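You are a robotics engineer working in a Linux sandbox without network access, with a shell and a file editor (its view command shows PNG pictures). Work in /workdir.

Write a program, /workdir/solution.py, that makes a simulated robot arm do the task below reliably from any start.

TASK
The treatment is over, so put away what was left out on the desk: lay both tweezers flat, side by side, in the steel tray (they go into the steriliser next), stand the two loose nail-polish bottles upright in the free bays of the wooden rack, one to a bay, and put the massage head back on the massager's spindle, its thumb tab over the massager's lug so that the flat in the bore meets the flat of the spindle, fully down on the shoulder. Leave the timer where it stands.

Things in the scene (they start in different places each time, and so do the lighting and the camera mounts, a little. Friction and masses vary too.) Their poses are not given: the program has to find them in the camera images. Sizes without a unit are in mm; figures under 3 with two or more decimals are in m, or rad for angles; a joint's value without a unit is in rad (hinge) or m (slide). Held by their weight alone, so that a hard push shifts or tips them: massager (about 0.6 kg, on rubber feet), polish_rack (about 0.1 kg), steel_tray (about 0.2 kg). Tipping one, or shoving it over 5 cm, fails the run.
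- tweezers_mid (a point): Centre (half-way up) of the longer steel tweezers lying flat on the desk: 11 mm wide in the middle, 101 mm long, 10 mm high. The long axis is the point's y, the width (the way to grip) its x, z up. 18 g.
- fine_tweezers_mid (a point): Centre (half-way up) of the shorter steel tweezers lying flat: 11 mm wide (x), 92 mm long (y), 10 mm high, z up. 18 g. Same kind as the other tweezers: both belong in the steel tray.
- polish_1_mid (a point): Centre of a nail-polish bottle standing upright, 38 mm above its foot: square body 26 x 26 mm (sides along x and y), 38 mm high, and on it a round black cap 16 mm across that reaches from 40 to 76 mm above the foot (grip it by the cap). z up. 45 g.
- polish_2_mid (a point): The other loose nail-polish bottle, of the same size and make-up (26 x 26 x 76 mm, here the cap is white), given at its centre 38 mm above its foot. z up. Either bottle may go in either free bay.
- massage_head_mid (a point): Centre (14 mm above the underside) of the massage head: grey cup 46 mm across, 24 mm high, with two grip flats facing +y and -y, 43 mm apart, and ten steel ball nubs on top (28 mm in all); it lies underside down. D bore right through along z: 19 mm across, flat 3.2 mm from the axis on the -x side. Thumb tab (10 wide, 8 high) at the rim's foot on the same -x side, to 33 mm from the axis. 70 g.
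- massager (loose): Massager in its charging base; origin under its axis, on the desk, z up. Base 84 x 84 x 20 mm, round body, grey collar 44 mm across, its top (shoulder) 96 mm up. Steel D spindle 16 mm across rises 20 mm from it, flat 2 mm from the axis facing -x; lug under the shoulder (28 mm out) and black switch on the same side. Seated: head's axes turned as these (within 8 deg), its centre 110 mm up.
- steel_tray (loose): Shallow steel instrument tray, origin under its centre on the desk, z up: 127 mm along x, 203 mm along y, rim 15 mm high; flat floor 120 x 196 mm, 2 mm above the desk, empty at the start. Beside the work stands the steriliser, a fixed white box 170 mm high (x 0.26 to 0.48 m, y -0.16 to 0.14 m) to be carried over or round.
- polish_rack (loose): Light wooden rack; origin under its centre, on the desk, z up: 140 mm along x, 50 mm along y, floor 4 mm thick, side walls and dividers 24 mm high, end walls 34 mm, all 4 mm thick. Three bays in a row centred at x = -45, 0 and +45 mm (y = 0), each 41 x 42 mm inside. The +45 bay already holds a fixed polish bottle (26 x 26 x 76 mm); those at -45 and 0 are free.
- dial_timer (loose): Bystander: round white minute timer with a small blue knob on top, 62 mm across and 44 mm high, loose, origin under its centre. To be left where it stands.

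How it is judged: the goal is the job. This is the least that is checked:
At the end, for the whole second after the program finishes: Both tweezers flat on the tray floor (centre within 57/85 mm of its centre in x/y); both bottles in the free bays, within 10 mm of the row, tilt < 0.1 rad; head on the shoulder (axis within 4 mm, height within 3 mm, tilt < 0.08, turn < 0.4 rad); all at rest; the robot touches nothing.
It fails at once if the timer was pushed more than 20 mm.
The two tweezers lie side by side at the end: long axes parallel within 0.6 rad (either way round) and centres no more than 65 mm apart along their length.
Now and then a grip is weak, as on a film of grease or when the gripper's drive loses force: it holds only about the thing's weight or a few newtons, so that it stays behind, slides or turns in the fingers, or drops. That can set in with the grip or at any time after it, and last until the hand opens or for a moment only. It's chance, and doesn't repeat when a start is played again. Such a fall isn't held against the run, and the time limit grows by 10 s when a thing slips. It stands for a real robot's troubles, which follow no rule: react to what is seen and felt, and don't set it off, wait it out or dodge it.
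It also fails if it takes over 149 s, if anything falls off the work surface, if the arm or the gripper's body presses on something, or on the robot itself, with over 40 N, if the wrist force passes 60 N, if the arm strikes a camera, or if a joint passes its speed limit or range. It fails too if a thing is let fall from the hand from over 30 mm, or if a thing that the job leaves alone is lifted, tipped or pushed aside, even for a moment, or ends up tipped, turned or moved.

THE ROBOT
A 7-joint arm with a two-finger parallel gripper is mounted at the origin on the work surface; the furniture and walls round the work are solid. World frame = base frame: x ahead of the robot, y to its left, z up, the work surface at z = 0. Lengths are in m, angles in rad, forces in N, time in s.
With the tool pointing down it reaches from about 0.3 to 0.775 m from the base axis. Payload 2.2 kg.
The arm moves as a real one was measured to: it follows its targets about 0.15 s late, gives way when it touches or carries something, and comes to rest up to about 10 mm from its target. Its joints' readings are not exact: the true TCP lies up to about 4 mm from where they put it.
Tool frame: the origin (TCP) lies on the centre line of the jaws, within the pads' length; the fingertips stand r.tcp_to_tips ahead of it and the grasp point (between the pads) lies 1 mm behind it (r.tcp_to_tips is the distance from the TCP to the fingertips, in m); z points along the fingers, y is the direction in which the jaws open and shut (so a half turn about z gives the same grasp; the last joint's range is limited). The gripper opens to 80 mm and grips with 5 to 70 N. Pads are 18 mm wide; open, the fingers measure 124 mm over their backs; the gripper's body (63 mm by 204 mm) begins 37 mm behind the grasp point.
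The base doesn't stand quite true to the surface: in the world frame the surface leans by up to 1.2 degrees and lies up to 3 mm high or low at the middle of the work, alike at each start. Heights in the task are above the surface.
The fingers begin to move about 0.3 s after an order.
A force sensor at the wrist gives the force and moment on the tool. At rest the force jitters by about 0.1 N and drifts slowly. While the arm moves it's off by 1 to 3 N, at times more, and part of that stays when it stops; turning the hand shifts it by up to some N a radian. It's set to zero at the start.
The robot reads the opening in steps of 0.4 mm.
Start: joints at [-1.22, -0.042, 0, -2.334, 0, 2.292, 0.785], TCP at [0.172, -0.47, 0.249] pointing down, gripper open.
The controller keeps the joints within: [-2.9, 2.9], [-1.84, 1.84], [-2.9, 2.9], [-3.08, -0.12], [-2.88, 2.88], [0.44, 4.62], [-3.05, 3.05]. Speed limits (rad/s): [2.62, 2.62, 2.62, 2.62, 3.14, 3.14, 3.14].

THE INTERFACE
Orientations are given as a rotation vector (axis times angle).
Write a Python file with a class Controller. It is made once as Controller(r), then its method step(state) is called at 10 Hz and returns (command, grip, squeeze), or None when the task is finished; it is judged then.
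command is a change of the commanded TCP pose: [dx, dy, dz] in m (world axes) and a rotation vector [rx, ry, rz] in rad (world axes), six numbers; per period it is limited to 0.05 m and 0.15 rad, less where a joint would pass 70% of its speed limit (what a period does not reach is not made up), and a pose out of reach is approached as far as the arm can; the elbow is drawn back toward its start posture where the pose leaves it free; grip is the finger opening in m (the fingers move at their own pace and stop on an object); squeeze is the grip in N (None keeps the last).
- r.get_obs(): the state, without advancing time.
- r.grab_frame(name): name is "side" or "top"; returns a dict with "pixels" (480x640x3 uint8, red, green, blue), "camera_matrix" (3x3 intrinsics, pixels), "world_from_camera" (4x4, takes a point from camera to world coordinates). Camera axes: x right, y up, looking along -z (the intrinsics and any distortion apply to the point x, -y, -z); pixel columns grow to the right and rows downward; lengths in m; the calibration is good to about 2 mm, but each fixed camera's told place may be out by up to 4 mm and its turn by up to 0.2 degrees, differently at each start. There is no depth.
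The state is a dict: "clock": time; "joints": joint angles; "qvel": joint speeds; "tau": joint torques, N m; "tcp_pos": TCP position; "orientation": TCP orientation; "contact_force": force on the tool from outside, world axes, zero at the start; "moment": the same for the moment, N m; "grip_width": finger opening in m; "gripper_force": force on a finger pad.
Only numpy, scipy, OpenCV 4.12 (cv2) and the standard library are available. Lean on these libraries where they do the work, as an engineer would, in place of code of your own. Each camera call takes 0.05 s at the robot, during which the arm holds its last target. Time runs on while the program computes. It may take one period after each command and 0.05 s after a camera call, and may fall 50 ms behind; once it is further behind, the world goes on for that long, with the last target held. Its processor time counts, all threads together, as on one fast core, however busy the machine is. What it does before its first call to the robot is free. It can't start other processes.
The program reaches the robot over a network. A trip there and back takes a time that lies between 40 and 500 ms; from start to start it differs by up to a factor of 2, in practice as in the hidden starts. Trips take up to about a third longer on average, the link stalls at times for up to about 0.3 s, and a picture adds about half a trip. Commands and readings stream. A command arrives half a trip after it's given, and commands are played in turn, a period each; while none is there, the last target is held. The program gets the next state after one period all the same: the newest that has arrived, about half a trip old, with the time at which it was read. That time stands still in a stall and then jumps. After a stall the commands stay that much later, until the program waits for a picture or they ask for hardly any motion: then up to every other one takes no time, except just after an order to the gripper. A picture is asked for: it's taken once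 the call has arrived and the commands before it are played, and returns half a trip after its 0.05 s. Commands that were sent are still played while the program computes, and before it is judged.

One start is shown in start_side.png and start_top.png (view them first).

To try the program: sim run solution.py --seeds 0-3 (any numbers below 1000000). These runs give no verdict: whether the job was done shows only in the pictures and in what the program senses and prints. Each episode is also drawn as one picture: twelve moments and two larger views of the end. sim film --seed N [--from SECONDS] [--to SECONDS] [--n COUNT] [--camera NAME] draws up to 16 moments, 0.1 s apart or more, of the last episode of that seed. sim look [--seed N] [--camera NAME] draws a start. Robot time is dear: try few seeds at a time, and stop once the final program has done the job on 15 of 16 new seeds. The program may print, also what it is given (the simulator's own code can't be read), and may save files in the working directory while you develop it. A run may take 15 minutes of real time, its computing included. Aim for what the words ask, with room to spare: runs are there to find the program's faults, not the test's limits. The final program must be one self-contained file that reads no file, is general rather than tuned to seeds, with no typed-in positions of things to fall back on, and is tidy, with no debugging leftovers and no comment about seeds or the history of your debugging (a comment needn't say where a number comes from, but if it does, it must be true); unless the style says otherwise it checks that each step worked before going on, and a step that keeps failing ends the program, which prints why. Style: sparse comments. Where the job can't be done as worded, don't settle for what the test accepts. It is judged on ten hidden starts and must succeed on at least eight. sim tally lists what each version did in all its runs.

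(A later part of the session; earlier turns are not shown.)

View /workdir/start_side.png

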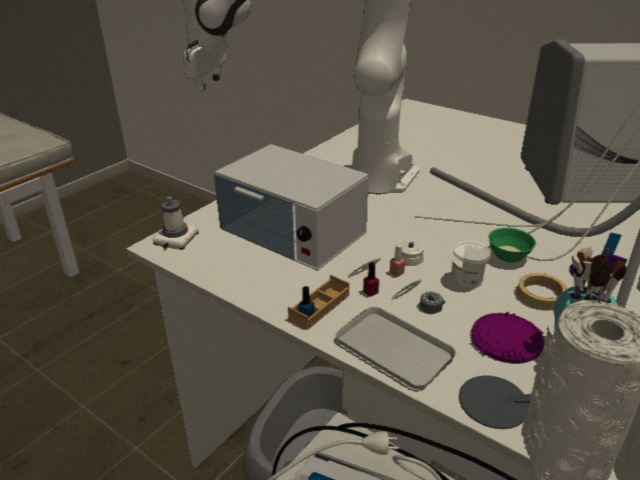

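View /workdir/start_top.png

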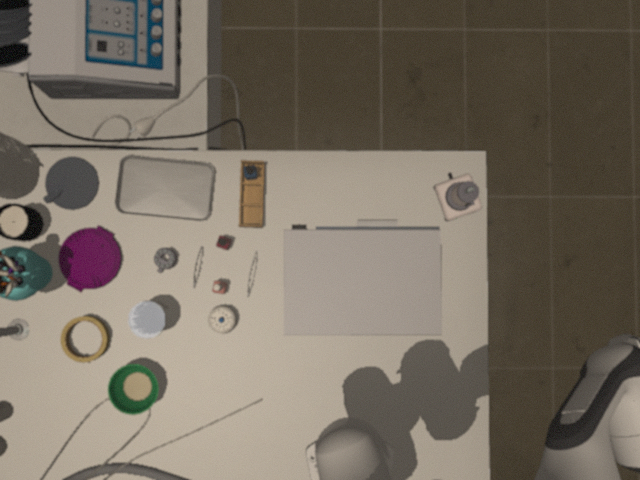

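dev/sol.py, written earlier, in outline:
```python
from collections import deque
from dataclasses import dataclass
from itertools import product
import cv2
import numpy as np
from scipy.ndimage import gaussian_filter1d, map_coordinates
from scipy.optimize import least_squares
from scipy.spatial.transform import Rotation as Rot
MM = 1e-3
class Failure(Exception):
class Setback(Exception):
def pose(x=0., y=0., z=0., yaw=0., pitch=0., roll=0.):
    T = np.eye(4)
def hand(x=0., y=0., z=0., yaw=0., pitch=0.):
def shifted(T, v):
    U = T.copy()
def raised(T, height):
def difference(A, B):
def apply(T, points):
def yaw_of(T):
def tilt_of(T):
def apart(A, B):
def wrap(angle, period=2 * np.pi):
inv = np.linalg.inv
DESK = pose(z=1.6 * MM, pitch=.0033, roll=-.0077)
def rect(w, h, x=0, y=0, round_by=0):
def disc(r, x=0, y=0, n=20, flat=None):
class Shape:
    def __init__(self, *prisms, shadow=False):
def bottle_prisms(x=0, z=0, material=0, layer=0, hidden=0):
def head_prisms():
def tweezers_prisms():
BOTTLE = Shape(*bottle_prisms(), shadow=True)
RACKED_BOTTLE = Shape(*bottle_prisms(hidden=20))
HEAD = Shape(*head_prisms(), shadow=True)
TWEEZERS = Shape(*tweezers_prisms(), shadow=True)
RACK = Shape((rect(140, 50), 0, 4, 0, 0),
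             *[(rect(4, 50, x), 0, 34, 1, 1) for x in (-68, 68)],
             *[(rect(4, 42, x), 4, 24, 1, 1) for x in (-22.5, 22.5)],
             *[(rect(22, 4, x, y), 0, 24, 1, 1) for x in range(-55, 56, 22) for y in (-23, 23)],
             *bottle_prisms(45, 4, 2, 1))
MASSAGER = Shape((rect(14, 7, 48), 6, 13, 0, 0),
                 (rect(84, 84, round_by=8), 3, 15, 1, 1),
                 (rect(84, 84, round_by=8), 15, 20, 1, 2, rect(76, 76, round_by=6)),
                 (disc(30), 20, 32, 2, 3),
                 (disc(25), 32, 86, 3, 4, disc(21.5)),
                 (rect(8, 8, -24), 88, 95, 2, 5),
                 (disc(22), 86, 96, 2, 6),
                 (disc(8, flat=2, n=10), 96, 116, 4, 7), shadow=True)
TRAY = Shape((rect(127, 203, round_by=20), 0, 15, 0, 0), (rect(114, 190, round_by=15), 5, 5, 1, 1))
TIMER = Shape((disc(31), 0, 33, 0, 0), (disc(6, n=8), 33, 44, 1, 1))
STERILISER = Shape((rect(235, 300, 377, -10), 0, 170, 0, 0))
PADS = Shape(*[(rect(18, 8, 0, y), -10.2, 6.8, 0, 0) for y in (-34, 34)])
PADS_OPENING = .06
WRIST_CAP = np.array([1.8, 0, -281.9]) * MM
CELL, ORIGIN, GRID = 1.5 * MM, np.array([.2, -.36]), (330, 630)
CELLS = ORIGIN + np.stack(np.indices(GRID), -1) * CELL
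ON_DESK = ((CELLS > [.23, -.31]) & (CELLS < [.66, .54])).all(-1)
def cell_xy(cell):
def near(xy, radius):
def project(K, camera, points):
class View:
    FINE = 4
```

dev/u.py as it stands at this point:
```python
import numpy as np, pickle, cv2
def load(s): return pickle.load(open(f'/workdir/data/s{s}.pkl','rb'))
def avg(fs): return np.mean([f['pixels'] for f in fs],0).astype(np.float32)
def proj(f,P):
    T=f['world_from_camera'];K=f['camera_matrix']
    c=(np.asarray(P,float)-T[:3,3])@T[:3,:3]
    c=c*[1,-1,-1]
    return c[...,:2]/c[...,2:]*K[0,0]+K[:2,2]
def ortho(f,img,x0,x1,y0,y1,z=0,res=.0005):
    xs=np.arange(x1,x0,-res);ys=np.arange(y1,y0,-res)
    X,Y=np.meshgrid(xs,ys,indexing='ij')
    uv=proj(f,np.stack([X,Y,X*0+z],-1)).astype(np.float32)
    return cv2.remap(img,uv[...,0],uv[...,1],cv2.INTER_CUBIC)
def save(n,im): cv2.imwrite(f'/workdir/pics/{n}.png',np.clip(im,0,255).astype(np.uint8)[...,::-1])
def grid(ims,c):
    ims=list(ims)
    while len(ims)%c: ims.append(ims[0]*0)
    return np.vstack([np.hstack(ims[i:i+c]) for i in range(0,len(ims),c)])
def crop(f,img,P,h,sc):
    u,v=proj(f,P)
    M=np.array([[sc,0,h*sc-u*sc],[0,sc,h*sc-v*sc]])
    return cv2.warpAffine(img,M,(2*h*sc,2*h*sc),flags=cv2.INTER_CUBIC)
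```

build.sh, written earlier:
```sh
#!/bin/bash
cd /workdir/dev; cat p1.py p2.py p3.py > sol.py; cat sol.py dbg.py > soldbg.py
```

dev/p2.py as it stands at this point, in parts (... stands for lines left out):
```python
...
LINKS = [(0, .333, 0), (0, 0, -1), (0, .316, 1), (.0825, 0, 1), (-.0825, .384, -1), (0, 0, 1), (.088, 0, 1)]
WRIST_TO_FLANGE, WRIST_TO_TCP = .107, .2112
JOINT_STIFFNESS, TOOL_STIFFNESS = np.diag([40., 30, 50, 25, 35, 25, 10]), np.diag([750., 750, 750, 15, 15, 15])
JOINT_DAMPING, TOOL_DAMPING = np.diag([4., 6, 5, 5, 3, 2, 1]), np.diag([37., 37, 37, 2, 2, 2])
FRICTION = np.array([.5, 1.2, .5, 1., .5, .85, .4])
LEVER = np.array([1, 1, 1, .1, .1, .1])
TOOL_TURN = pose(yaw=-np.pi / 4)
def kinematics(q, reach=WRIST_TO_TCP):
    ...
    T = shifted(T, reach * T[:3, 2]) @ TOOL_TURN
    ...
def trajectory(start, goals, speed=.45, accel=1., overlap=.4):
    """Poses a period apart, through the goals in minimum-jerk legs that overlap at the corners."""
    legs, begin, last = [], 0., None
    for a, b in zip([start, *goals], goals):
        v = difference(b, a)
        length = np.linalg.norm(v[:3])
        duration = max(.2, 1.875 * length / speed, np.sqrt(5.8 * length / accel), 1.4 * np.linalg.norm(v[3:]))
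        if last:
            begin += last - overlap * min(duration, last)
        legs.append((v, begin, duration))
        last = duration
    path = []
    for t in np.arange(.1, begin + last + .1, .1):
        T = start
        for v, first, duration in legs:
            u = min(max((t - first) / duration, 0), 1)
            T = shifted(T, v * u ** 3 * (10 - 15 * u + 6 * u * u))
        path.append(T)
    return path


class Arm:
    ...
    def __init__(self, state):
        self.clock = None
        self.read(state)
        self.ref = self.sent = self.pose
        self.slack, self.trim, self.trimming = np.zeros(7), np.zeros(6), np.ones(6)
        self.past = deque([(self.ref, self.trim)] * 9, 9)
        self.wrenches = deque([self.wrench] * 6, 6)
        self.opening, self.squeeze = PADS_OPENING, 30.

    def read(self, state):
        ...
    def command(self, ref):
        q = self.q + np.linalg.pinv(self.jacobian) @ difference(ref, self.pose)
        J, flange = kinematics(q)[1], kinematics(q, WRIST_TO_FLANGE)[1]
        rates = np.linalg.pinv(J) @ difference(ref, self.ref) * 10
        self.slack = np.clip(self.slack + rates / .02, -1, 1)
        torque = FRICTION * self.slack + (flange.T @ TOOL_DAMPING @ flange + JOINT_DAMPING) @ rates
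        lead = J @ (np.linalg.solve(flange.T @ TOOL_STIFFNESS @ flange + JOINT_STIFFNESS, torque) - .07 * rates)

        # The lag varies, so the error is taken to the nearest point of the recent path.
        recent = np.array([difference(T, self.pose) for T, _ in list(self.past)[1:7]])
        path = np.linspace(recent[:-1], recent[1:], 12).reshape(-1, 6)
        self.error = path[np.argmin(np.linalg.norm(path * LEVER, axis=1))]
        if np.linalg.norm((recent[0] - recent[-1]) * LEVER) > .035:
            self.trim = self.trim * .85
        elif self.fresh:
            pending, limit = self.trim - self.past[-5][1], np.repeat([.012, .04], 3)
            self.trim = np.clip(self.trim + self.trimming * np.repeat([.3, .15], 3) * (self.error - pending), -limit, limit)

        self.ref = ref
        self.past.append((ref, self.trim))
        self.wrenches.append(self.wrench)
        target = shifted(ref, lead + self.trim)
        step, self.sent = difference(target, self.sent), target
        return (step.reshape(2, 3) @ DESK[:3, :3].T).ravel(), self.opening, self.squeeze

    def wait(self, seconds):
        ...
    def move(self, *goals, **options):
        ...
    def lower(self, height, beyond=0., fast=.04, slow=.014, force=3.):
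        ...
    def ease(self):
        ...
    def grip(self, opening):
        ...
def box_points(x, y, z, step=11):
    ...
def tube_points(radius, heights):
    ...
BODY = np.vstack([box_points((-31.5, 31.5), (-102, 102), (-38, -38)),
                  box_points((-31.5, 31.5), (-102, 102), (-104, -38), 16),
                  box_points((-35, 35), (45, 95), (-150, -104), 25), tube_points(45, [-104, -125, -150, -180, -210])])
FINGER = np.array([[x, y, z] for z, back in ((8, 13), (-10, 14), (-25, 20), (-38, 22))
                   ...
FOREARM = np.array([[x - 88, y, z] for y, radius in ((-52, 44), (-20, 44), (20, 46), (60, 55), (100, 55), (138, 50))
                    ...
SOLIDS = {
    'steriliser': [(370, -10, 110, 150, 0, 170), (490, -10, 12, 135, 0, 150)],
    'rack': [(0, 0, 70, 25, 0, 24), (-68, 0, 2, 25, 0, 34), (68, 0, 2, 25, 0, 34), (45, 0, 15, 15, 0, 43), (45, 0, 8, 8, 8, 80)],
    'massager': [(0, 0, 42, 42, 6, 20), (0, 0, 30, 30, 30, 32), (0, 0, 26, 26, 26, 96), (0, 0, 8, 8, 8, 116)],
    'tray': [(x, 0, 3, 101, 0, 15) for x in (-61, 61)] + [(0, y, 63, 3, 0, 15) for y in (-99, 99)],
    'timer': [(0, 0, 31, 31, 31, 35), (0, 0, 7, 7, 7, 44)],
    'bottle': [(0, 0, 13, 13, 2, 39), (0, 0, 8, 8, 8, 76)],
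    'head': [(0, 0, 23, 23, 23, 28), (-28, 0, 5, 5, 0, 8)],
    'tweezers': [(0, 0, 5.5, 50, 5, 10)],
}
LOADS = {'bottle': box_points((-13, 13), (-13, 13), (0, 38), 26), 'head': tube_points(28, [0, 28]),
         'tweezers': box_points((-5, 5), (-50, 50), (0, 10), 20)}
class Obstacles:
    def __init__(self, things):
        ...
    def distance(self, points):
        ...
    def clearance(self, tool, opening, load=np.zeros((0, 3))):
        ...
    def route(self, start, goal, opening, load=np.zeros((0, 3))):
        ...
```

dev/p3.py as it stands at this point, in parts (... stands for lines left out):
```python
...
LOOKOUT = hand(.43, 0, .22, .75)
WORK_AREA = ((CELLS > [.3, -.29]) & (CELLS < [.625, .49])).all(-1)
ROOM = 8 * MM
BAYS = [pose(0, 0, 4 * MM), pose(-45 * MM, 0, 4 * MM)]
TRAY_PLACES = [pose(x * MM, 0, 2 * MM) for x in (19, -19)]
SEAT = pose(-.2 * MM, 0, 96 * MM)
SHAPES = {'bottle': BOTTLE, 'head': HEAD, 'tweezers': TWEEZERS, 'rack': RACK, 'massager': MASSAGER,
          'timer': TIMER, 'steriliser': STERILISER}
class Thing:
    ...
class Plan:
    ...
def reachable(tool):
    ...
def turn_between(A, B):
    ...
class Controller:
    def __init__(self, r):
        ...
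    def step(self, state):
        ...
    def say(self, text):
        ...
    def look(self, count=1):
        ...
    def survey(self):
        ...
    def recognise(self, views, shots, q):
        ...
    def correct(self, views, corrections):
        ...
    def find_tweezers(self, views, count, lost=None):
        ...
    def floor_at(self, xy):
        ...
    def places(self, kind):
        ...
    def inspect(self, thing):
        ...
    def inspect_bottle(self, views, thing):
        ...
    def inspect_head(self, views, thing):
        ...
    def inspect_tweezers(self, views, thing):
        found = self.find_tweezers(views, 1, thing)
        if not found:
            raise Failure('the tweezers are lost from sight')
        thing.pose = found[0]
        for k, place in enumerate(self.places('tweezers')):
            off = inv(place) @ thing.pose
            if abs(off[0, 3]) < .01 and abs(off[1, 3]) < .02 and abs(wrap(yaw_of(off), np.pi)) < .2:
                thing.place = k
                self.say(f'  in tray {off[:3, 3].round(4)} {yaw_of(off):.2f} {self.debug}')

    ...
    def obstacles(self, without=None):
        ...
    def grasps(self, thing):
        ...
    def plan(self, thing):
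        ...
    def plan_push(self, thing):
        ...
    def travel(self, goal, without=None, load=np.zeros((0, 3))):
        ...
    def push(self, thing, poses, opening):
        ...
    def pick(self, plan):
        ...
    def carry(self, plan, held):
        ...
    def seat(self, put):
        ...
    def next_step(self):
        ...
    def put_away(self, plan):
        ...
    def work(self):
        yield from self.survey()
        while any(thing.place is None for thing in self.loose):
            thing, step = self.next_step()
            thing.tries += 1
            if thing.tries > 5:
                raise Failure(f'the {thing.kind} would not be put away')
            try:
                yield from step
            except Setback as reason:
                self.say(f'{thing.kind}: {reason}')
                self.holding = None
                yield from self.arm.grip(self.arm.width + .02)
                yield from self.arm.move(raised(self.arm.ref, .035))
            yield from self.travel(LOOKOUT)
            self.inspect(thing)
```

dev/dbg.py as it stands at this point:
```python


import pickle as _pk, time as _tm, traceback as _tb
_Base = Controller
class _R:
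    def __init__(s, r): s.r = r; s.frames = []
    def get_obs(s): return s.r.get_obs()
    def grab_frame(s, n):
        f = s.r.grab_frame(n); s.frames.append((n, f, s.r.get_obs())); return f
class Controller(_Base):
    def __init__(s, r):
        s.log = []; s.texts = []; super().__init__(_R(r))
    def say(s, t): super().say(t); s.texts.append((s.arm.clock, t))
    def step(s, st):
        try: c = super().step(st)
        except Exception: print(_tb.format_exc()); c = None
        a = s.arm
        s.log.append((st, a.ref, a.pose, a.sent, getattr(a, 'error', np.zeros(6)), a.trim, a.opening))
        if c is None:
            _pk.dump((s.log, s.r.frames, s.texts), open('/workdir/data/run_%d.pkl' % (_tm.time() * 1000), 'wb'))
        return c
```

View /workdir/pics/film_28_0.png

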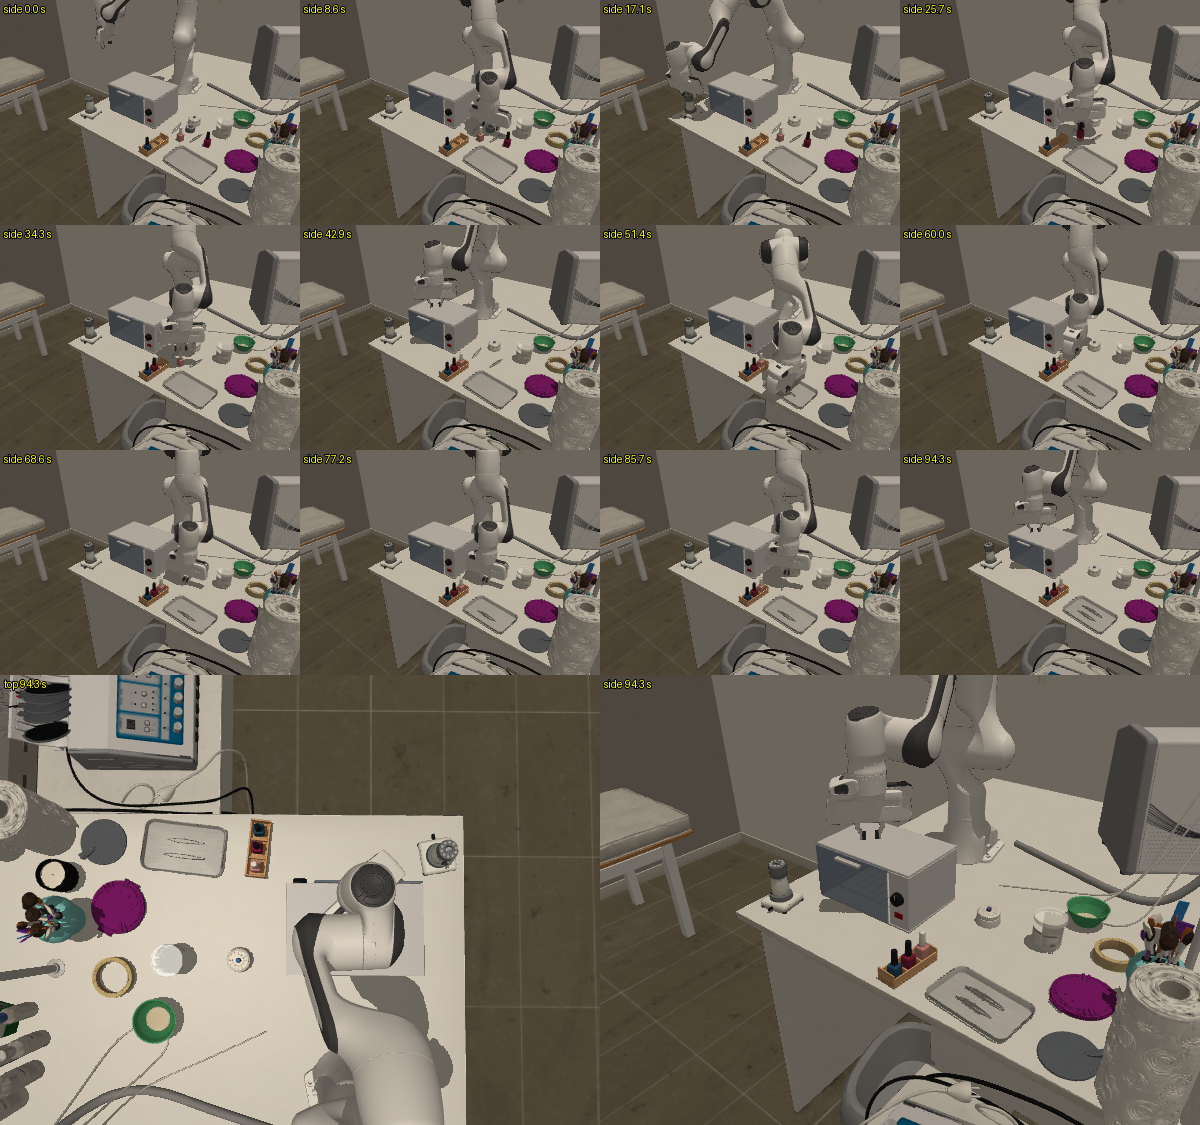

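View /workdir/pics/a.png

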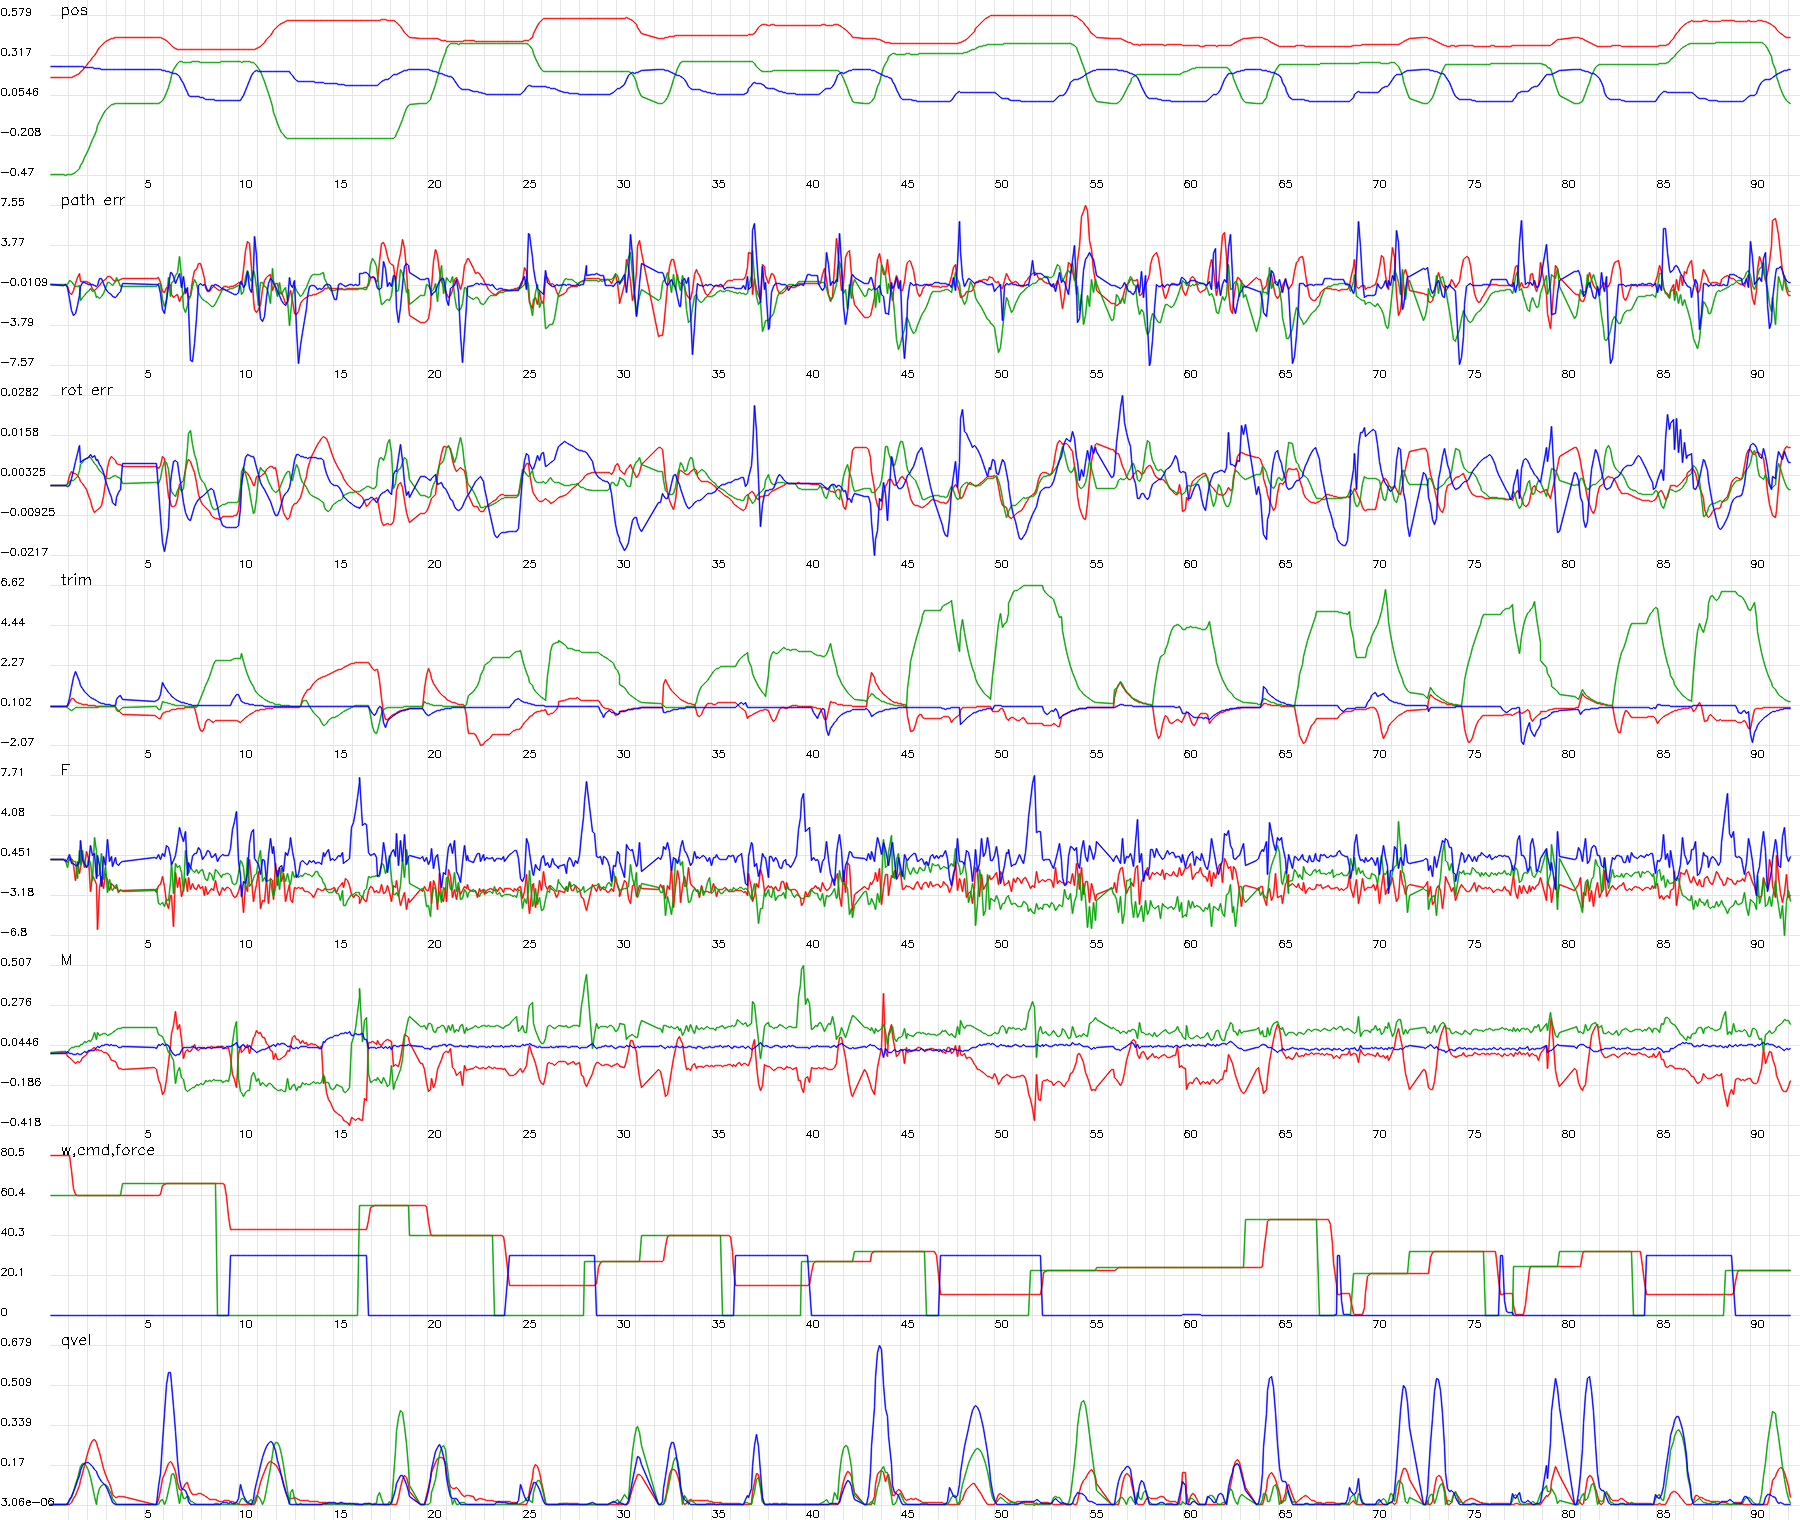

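```bash
cd /workdir/dev; cat > rp.py <<'E'
from sol import *
import pickle,time,sys
from u import save,grid
np.set_printoptions(precision=2,suppress=True,linewidth=200)
class Rr:
    def __init__(s,o): s.o=o
    def get_obs(s): return s.o
def load(s):
    log,frames,texts=pickle.load(open(f'../data/r{s}.pkl','rb'))[:3]
    st=frames[5][2];c=Controller(Rr(st))
    views=[View([frames[k][1] for k in ks]) for ks in ((0,1),(2,3))]
    c.recognise(views,[View([frames[k][1]]) for k in (4,5)],st['joints'])
    looks=[(frames[k][2],[View([frames[k+j][1]],c.corrections[j],c.sun) for j in (0,1)]) for k in range(6,len(frames)-1,2)]
    return c,views,looks,log,texts
def show(v,shape,T,S=240):
    w=v.window(shape,T,8);e,wt,paint=v.compare(shape,T,w,plain=True);lo,hi=w
    im=v.image[lo[1]:hi[1],lo[0]:hi[0]];m=paint(v.render(shape,T,w))**2-10
    k=220/np.percentile(im,90)
    return np.hstack([cv2.resize(np.float32(a*k),(S,S),interpolation=cv2.INTER_CUBIC) for a in (im,m.reshape(im.shape))])
E
cat > t6.py <<'E'
from rp import *
c,views,looks,log,texts=load(0)
M=c.massager.pose;ims=[]
print([round(l[0]['clock'],1) for l in looks])
both=Shape(*[(rect(14, 7, 48), 6, 13, 0, 0),(rect(84, 84, round_by=8), 3, 15, 1, 1),(rect(84, 84, round_by=8), 15, 20, 1, 2, rect(76, 76, round_by=6)),(disc(30), 20, 32, 2, 3),(disc(25), 32, 86, 3, 4, disc(21.5)),(disc(22), 86, 96, 2, 6)],*[(p[0],p[1]+96,p[2]+96,p[3]+4,p[4]+7) for p in head_prisms()])
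for v in looks[0][1]:
    print('M after',difference(fit([v],both,M),M)*1e3,'head',difference(fit([v],HEAD,M@SEAT),M@SEAT)*1e3);ims.append(show(v,HEAD,M@SEAT))
for v in views: print('M before',difference(fit([v],MASSAGER,M),M)*1e3);ims.append(show(v,MASSAGER,M))
for b in BAYS:
  for v in looks[2][1]:
    T=c.rack.pose@b;print('bottle',difference(fit([v],RACKED_BOTTLE,T),T)*1e3);ims.append(show(v,RACKED_BOTTLE,T))
for tg,k in ((68.2,5),(76.9,6)):
    P=[l for l in log if l[0]['clock']>=tg][0][2]
    for v in looks[k][1]:
        T=fit([v],TWEEZERS,pose(*P[:2,3],0,yaw_of(P)+np.pi/2));print(apply(inv(P),T[:3,3])*1e3);ims.append(show(v,TWEEZERS,T))
save('b',grid(ims,4))
for l in log:
    if 13.5<l[0]['clock']<16.6 or 67.6<l[0]['clock']<69.2 or 76.3<l[0]['clock']<77.8: print(round(l[0]['clock'],1),l[2][:3,3]*1e3,l[0]['contact_force'],l[0]['moment'],round(l[0]['grip_width']*1e3,1),round(l[0]['gripper_force'],2))
E
OMP_NUM_THREADS=1 python3 t6.py
```

View /workdir/pics/b.png

```text
[19.3, 31.7, 42.8, 55.7, 63.4, 72.3, 80.3, 92.4]
M after [ 0.03  0.4   0.    0.    0.   -8.96] head [ 0.35  2.06  0.    0.    0.   17.1 ]
M after [1.33 1.17 0.   0.   0.   5.98] head [2.14 3.6  0.   0.   0.   6.82]
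M before [-0.16  0.03  0.    0.    0.   -3.44]
M before [ 0.51  0.08  0.    0.    0.   10.93]
bottle [  0.74   2.09   0.     0.     0.   -23.41]
bottle [ 4.35  4.3   0.    0.    0.   -7.71]
bottle [-0.4   1.38  0.    0.    0.   35.82]
bottle [ 1.84  3.27  0.    0.    0.   51.26]
[ 1.94  0.11 10.  ]
[ 1.3   0.95 10.01]
[-1.9   0.05  9.96]
[-0.26  0.72  9.97]
13.6 [ 542.06 -230.69  144.33] [-2.83 -1.23 -0.37] [ 0.06 -0.18  0.04] 43.1 29.87
13.7 [ 542.17 -230.39  144.06] [-2.87 -1.31 -0.4 ] [ 0.04 -0.18  0.03] 43.1 29.87
13.8 [ 542.27 -229.96  143.6 ] [-2.96 -1.32 -0.05] [ 0.05 -0.18  0.03] 43.1 29.87
13.9 [ 542.29 -229.58  142.46] [-3.12 -1.49 -0.25] [ 0.05 -0.18  0.03] 43.1 29.87
13.9 [ 542.32 -229.45  141.06] [-3.36 -1.41 -0.04] [ 0.05 -0.17  0.03] 43.1 29.87
14.1 [ 542.4  -229.46  139.42] [-3.04 -1.02 -0.3 ] [ 0.05 -0.18  0.03] 43.1 29.87
14.2 [ 542.45 -229.5   137.72] [-2.61 -1.06 -0.22] [ 0.04 -0.17  0.03] 43.1 29.87
14.2 [ 542.53 -229.48  136.42] [-2.65 -1.53 -0.19] [ 0.03 -0.18  0.03] 43.1 29.87
14.4 [ 542.66 -229.38  134.96] [-2.77 -1.62 -0.41] [ 0.04 -0.17  0.03] 43.1 29.87
14.4 [ 542.78 -229.31  133.74] [-2.77 -2.13  0.67] [-0.18 -0.13  0.06] 43.1 29.86
14.6 [ 542.94 -229.86  132.9 ] [-2.54 -2.1   0.31] [-0.13 -0.16  0.06] 43.1 29.87
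14.7 [ 542.97 -230.27  131.83] [-2.69 -2.77  0.65] [-0.23 -0.17  0.08] 43.1 29.86
14.8 [ 543.01 -230.73  130.69] [-2.64 -2.93  0.92] [-0.27 -0.17  0.08] 43.1 29.86
14.8 [ 542.97 -230.94  129.08] [-2.72 -2.97 -0.07] [-0.29 -0.21  0.09] 43.1 29.86
15.0 [ 542.89 -230.97  127.35] [-2.61 -2.93  0.11] [-0.31 -0.21  0.09] 43.1 29.86
15.1 [ 542.89 -230.94  126.82] [-2.51 -2.68 -0.06] [-0.34 -0.21  0.1 ] 43.1 29.86
15.2 [ 542.9  -230.93  126.79] [-2.96 -3.03  0.11] [-0.35 -0.18  0.1 ] 43.1 29.86
15.2 [ 542.91 -230.89  126.7 ] [-2.47 -3.01  0.41] [-0.36 -0.19  0.1 ] 43.1 29.86
15.3 [ 542.96 -230.89  125.86] [-2.33 -3.63  0.28] [-0.36 -0.19  0.11] 43.1 29.86
15.5 [ 542.93 -230.91  123.36] [-2.01 -2.75  0.68] [-0.38 -0.2   0.11] 43.1 29.86
15.6 [ 542.88 -230.91  120.77] [-2.47 -4.09 -0.34] [-0.39 -0.23  0.11] 43.1 29.86
15.7 [ 542.88 -230.91  118.56] [-1.72 -4.09 -0.16] [-0.4  -0.23  0.12] 43.1 29.86
15.8 [ 542.9  -230.89  117.22] [-1.83 -3.67 -0.03] [-0.41 -0.22  0.11] 43.1 29.87
15.9 [ 542.91 -230.89  116.19] [-2.28 -3.44  0.11] [-0.42 -0.2   0.12] 43.1 29.87
16.0 [ 542.95 -230.89  115.89] [-3.1  -3.12  2.98] [-0.37  0.05  0.1 ] 43.1 29.87
16.1 [ 542.95 -230.89  115.86] [-3.36 -3.17  3.39] [-0.38  0.09  0.1 ] 43.1 29.87
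16.2 [ 542.94 -230.87  115.79] [-3.11 -2.94  4.41] [-0.39  0.14  0.11] 43.1 29.87
16.3 [ 542.94 -230.85  115.7 ] [-3.24 -2.96  5.71] [-0.38  0.23  0.1 ] 43.1 29.87
16.4 [ 542.94 -230.83  115.62] [-3.41 -2.95  7.05] [-0.38  0.32  0.11] 43.1 29.88
16.4 [ 542.95 -230.82  115.6 ] [-3.94 -3.15  7.51] [-0.39  0.37  0.11] 43.1 29.88
16.6 [ 542.97 -230.84  115.8 ] [-3.33 -3.44  3.11] [-0.39  0.06  0.11] 43.1 29.87
67.7 [374.29 259.57  10.11] [-2.36 -1.16  0.2 ] [-0.01  0.13  0.02] 48.0 0.0
67.8 [374.27 259.59  10.08] [-2.54 -1.25  0.38] [-0.01  0.13  0.02] 45.4 0.0
67.9 [374.23 259.64  10.05] [-2.58 -0.83  0.31] [-0.02  0.14  0.01] 35.5 0.0
68.0 [374.19 259.7   10.04] [-2.61 -1.61  0.29] [-0.03  0.15  0.03] 26.5 0.0
68.1 [374.17 259.72  10.01] [-2.51 -1.3   0.38] [-0.02  0.13  0.02] 15.5 0.0
68.2 [374.17 259.76  10.01] [-2.45 -1.33  0.65] [-0.02  0.14  0.02] 10.2 30.0
68.2 [374.17 259.8   10.  ] [-2.78 -1.32  0.85] [-0.04  0.15  0.03] 10.2 30.0
68.3 [374.19 259.84  10.  ] [-2.56 -1.11  0.5 ] [-0.01  0.15  0.01] 10.6 7.12
68.5 [374.18 259.86   9.98] [-2.8  -1.38  0.38] [-0.01  0.13  0.02] 10.6 0.49
68.5 [374.19 259.87   9.97] [-2.62 -1.45  0.32] [-0.01  0.13  0.02] 10.6 0.45
68.7 [374.22 259.85   9.97] [-2.51 -1.43  0.34] [-0.01  0.14  0.02] 10.6 0.45
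68.8 [374.55 259.38  11.73] [-1.43 -0.92 -0.59] [0.01 0.13 0.02] 10.6 0.45
68.8 [375.13 259.1   19.47] [-2.52  0.12 -1.69] [-0.02  0.13  0.03] 8.3 0.0
69.0 [376.39 260.04  38.07] [-3.36 -0.95 -0.19] [-0.    0.12  0.02] 0.8 0.0
69.1 [377.13 260.74  58.45] [-2.66  0.2   1.38] [-0.01  0.11  0.03] 0.4 0.0
69.2 [377.63 261.17  71.89] [-1.75 -1.29  2.29] [-0.01  0.12  0.02] 0.4 0.0
76.4 [376.12 258.38  10.  ] [-2.99 -1.34  0.18] [-0.    0.13  0.03] 32.1 0.0
76.5 [376.08 258.46   9.99] [-2.79 -1.24  0.35] [-0.01  0.14  0.02] 32.1 0.0
76.6 [376.07 258.47   9.98] [-2.69 -1.39  0.2 ] [-0.01  0.13  0.02] 28.0 0.0
76.7 [376.04 258.51   9.97] [-2.67 -1.1   0.39] [-0.01  0.13  0.02] 17.8 0.0
76.8 [376.01 258.56   9.96] [-2.78 -1.19  0.4 ] [-0.02  0.14  0.03] 10.2 30.0
76.9 [376.02 258.57   9.96] [-2.8  -1.24  0.32] [-0.02  0.15  0.02] 10.2 30.0
77.0 [376.02 258.6    9.97] [-2.36 -0.97  0.37] [-0.    0.14  0.02] 10.6 7.12
77.1 [376.01 258.64   9.96] [-2.74 -1.28  0.35] [-0.02  0.14  0.02] 10.6 1.52
77.2 [376.   258.65   9.95] [-2.74 -1.25  0.32] [-0.02  0.13  0.02] 10.6 1.49
77.3 [376.01 258.64  10.03] [-3.23 -1.38 -0.03] [-0.    0.14  0.02] 10.6 1.49
77.4 [376.22 258.3   12.52] [-1.96 -0.54 -0.81] [-0.01  0.12  0.02] 10.6 1.49
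77.5 [376.76 258.54  22.82] [-1.45 -1.54 -0.97] [-0.02  0.15  0.03] 4.5 0.0
77.6 [377.8  259.87  41.39] [-2.98 -0.71 -0.27] [-0.    0.13  0.02] 0.4 0.0
77.7 [378.26 260.65  62.81] [-3.53 -0.96  1.73] [-0.01  0.14  0.01] 0.4 0.0
77.8 [379.   261.29  74.04] [-2.31 -2.06  2.18] [0.01 0.12 0.03] 0.4 0.0
```

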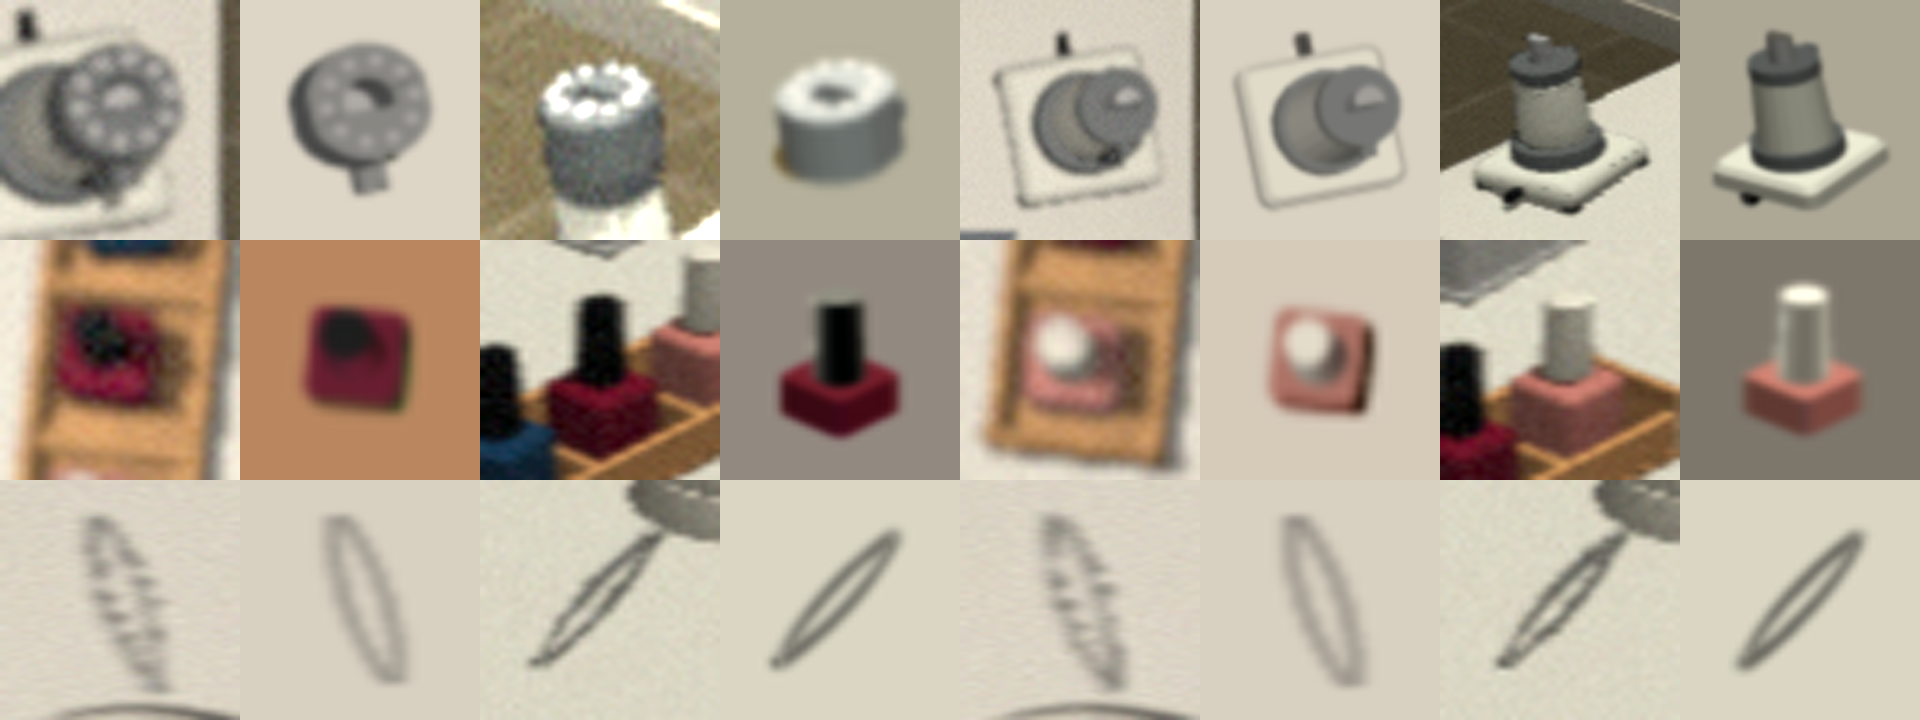

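```bash
cd /workdir/dev; python3 - <<'E'
s=open('p2.py').read()
s=s.replace("""        duration = max(.2, 1.875 * length / speed, np.sqrt(5.8 * length / accel), 1.4 * np.linalg.norm(v[3:]))
""","""        last_joint = v[5] - np.arctan2(b[1, 3], b[0, 3]) + np.arctan2(a[1, 3], a[0, 3])
        duration = max(.2, 1.875 * length / speed, np.sqrt(5.8 * length / accel),
                       1.4 * np.linalg.norm(v[3:]), 1.15 * abs(last_joint))
""")
s=s.replace("            self.trim = self.trim * .85\n","            self.trim = self.trim + .15 * (self.usual_trim - self.trim)\n")
s=s.replace("-limit, limit)\n\n","-limit, limit)\n            self.usual_trim += .01 * self.trimming * (self.trim - self.usual_trim)\n\n")
s=s.replace("        self.past = deque(","        self.usual_trim = np.zeros(6)\n        self.past = deque(")
open('p2.py','w').write(s)
s=open('dbg.py').read()
s=s.replace("        a = s.arm\n","        a = s.arm\n        if s.holding and (a.pad_force < 20) != getattr(s,'wk',False): s.wk = a.pad_force < 20; s.say(f'  ** pad force {a.pad_force:.2f} at {a.pose[:3,3].round(3)}')\n")
open('dbg.py','w').write(s)
s=open('p3.py').read()
s=s.replace("self.say(f'{thing.kind}: {reason}')","self.say(f'{thing.kind}: {reason} {self.arm.pose[:3,3].round(3)}')").replace(" {self.debug}"," {self.debug[0][1]} {self.debug[1][1]}")
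open('p3.py','w').write(s)
E
./build.sh; cat > run.sh <<'E'
#!/bin/bash
cd /workdir; for s in "$@"; do sed "s#data/run_%d.pkl' % (_tm.time() \* 1000)#data/r$s.pkl'#" dev/${SRC:-soldbg.py} > dev/tmp_run.py; sim run dev/tmp_run.py --seeds $s | grep -v '^1 run'; done
E
time ./run.sh 1 2 5 16 17
```

```text
seed 1: ran (17.22 s, 1.26 s of it while the program computed)
  peaks (forces smoothed over 0.04 s; joint_speed as a share of its limit): {'wrist_N': 4.14, 'joint_speed': 0.42}
  printed:
      4.2 s  head room 0.0124 cost 1.48 yaw 0.46
      9.6 s    gripped 0.0431 30.0 [-0.0004  0.0001 -0.0006 -0.0035 -0.0021 -0.0183]
     14.5 s    entry True [-0.0002  0.0011  0.021   0.0113 -0.0074  0.0065]
     15.5 s  stopped: missed
seed 1 drawn, picture: /workdir/pics/film_29_1.png
seed 2: ran (81.83 s, 2.23 s of it while the program computed)
  peaks (forces smoothed over 0.04 s; joint_speed as a share of its limit): {'wrist_N': 10.38, 'joint_speed': 0.55}
  printed:
      4.5 s  bottle room 0.0128 cost 0.30 yaw 0.54
     10.3 s    gripped 0.0147 29.9 [ 0.0008 -0.0006 -0.0008 -0.01   -0.0097 -0.0048]
     14.3 s    put [-0.0008 -0.0003  0.0005  0.0025 -0.0009 -0.0014]
     17.3 s    in bay [-0.0014  0.0027  0.    ] -0.07 tilt 0.037
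     17.3 s  bottle room 0.0135 cost 0.18 yaw 0.84
     22.4 s    gripped 0.0147 30.0 [ 0.0003 -0.0008  0.     -0.0073 -0.0068  0.0038]
     25.8 s    put [ 0.0003  0.0002  0.0001 -0.0002 -0.0019  0.0082]
     28.9 s    in bay [-0.0007  0.0017  0.    ] 0.04 tilt 0.034
     28.9 s    push room 0.0075
     28.9 s    push room 0.0051
     28.9 s  head room 0.0124 cost 4.29 yaw 1.96
     34.7 s    gripped 0.0442 30.0 [ 0.0004 -0.0001  0.0003 -0.006  -0.0091 -0.01  ]
     40.6 s    entry False [-0.0009 -0.0005  0.0137  0.01   -0.0067  0.0118]
     42.2 s    put [-0.0007 -0.0004  0.0009 -0.0017 -0.0012  0.0013]
     45.7 s    head [ 0.0016  0.001  -0.0018  0.      0.     -0.0201]
     45.7 s  tweezers room 0.0165 cost 2.28 yaw -0.05
     51.0 s    gripped 0.0102 30.0 [ 0.     -0.0001 -0.001  -0.0055 -0.003  -0.0174]
     55.4 s    put [ 0.0007 -0.0002  0.0006 -0.0043 -0.0032 -0.0087]
     59.0 s    in tray [ 0.0007 -0.002   0.    ] -0.03 0.073 0.032
     59.0 s    push room 0.0051
     66.8 s    push room 0.0027
     66.8 s  tweezers room 0.0078 cost 2.21 yaw 0.00
     71.8 s    gripped 0.0102 30.0 [-0.0005 -0.0004 -0.0003 -0.0061 -0.0035 -0.0097]
     76.1 s    put [ 0.0008  0.      0.0006 -0.0035 -0.0042 -0.0097]
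     79.7 s    in tray [ 0.0008 -0.0014  0.    ] -0.03 0.063 0.034
     79.7 s  everything is put away
seed 2 drawn, picture: /workdir/pics/film_30_2.png
seed 5: ran (84.44 s, 1.9 s of it while the program computed)
  peaks (forces smoothed over 0.04 s; joint_speed as a share of its limit): {'wrist_N': 9.16, 'joint_speed': 0.59}
  printed:
      4.3 s  bottle room 0.0132 cost 1.26 yaw 0.08
     10.2 s    gripped 0.0147 30.0 [-0.0003 -0.0006 -0.0011 -0.0032 -0.003  -0.0101]
     15.9 s    put [ 0.0003  0.0002  0.0009  0.0071 -0.0047  0.0126]
     19.2 s    in bay [0.0005 0.0051 0.    ] 0.02 tilt 0.006
     19.2 s  bottle room 0.0127 cost 1.64 yaw -0.73
     25.2 s    gripped 0.0147 30.0 [-0.0001 -0.0014 -0.001  -0.0095 -0.0091  0.0032]
     30.3 s    put [ 0.0003  0.0007  0.001   0.0081 -0.0059 -0.0005]
     34.2 s    in bay [0.0008 0.0053 0.    ] -0.05 tilt 0.024
     34.2 s  tweezers room 0.0165 cost 2.33 yaw -0.04
     39.4 s    gripped 0.0102 30.0 [-0.0005 -0.0002  0.     -0.0032 -0.0028 -0.0155]
     41.3 s    ** pad force 13.80 at [0.501 0.38  0.069]
     44.1 s    put [ 0.0009  0.0005 -0.0015 -0.0022 -0.0032 -0.0088]
     47.8 s    in tray [ 0.0039 -0.0002  0.    ] -0.01 0.071 0.028
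     47.8 s    push room -1.0000
     47.8 s  head room 0.0086 cost 4.85 yaw 2.33
     53.7 s    gripped 0.0442 30.0 [ 0.0001 -0.0003  0.0002 -0.0008 -0.0009  0.0018]
     53.7 s    ** pad force 30.00 at [0.455 0.267 0.018]
     57.5 s    entry False [-0.0013 -0.0004  0.0146  0.0055 -0.0009  0.0117]
     59.1 s    put [ 0.0001  0.0004  0.0004  0.0072  0.0021 -0.0042]
     62.3 s    head [ 0.0011  0.001  -0.0002  0.      0.     -0.022 ]
     62.3 s    push room 0.0054
     69.7 s  tweezers room 0.0108 cost 2.27 yaw 0.00
     74.3 s    gripped 0.0102 30.0 [-0.0004 -0.0003 -0.0003 -0.0058 -0.0036 -0.0128]
     78.9 s    put [ 0.0003 -0.0005  0.0007 -0.0046 -0.0048 -0.0142]
     82.5 s    in tray [ 0.0001 -0.0006  0.    ] -0.03 0.071 0.031
     82.5 s  everything is put away
seed 5 drawn, picture: /workdir/pics/film_31_5.png
seed 16: ran (71.73 s, 1.84 s of it while the program computed)
  peaks (forces smoothed over 0.04 s; joint_speed as a share of its limit): {'wrist_N': 8.09, 'joint_speed': 0.52}
  printed:
      4.5 s  bottle room 0.0155 cost 0.26 yaw 0.73
     10.2 s    gripped 0.0147 30.0 [-0.0007 -0.0001 -0.0006 -0.0061 -0.0052 -0.0187]
     13.7 s    put [ 0.0003  0.0004  0.0003  0.0007 -0.0015  0.005 ]
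     16.8 s    in bay [0.0026 0.0028 0.    ] -0.06 tilt 0.022
     16.8 s  bottle room 0.0152 cost 0.25 yaw 0.70
     22.1 s    gripped 0.0147 30.0 [-0.0005 -0.0008 -0.0006 -0.0061 -0.0073 -0.0143]
     25.8 s    put [ 0.0004  0.0003 -0.      0.002  -0.001   0.0051]
     28.7 s    in bay [0.001  0.0017 0.    ] -0.06 tilt 0.006
     28.7 s  tweezers room 0.0135 cost 2.03 yaw 0.18
     33.5 s    gripped 0.0102 30.0 [-0.0006 -0.0006 -0.0002 -0.005  -0.0049 -0.0135]
     37.7 s    put [ 0.0009  0.0001  0.0007 -0.004  -0.0046 -0.0125]
     41.4 s    in tray [ 0.0009 -0.0012  0.    ] -0.02 0.075 0.033
     41.4 s    push room -1.0000
     41.4 s  head room 0.0101 cost 3.95 yaw 0.66
     46.9 s    gripped 0.0446 9.5 [ 0.0003 -0.0003 -0.     -0.0042 -0.0056  0.0021]
     46.9 s    ** pad force 9.46 at [0.356 0.27  0.018]
     47.7 s  head: it slipped out of the fingers [0.357 0.271 0.046]
     49.8 s    head [-0.0006  0.0048  0.0014  0.      0.      0.0624]
     49.8 s    push room 0.0062
     57.6 s  tweezers room 0.0108 cost 1.95 yaw 0.23
     62.1 s    gripped 0.0102 30.0 [-0.0004 -0.0004 -0.0003 -0.0046 -0.0036 -0.0071]
     62.1 s    ** pad force 29.99 at [0.399 0.257 0.009]
     66.3 s    put [ 0.0008  0.0001  0.0006 -0.003  -0.0045 -0.0098]
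     69.8 s    in tray [ 0.0006 -0.0086  0.    ] -0.01 0.069 0.045
     69.8 s  everything is put away
seed 16 drawn, picture: /workdir/pics/film_32_16.png
seed 17: ran (82.27 s, 2.04 s of it while the program computed)
  peaks (forces smoothed over 0.04 s; joint_speed as a share of its limit): {'wrist_N': 8.55, 'joint_speed': 0.54}
  printed:
      4.0 s  head room 0.0081 cost 0.83 yaw 0.44
      9.9 s    gripped 0.0431 30.0 [-0.0002  0.0003 -0.0005 -0.0038 -0.0027 -0.0175]
     13.8 s    entry False [-0.0008 -0.0007  0.0139 -0.0013 -0.0042 -0.0003]
     15.2 s    put [ 0.      0.0002  0.0008 -0.0015 -0.0003 -0.0008]
     18.0 s    head [ 0.0013  0.0016 -0.0009  0.      0.     -0.0197]
     18.0 s  bottle room 0.0188 cost 0.75 yaw 0.08
     23.1 s    gripped 0.0147 29.9 [ 0.0001 -0.0003 -0.001  -0.0064 -0.006  -0.0112]
     28.7 s    put [-0.0001  0.0006  0.001   0.008  -0.0044  0.0147]
     31.9 s    in bay [0.0005 0.0054 0.    ] 0.04 tilt 0.012
     31.9 s  bottle room 0.0166 cost 1.42 yaw -0.61
     37.5 s    gripped 0.0147 30.0 [-0.     -0.0005 -0.0012 -0.0086 -0.0051 -0.0088]
     42.7 s    put [ 0.0001  0.0007  0.001   0.008  -0.0055  0.0066]
     46.2 s    in bay [0.0017 0.0051 0.    ] -0.01 tilt 0.056
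     46.2 s  tweezers room 0.0165 cost 2.52 yaw -0.14
     51.6 s    gripped 0.0102 29.9 [-0.0006 -0.     -0.0008 -0.0034 -0.0037 -0.0166]
     56.3 s    put [ 0.0006 -0.      0.0007 -0.0035 -0.0028 -0.0099]
     60.0 s    in tray [0.0017 0.001  0.    ] -0.05 0.08 0.043
     60.0 s    push room 0.0067
     67.6 s  tweezers room 0.0107 cost 2.31 yaw -0.00
     72.2 s    gripped 0.0102 30.0 [-0.0002 -0.0003 -0.0004 -0.0049 -0.0029 -0.0062]
     76.9 s    put [ 0.0003 -0.0004  0.0006 -0.0033 -0.0042 -0.0092]
     80.4 s    in tray [ 0.0016 -0.0029  0.    ] -0.01 0.066 0.043
     80.4 s  everything is put away
seed 17 drawn, picture: /workdir/pics/film_33_17.png

real	5m25.667s
user	0m0.153s
sys	0m0.043s
```

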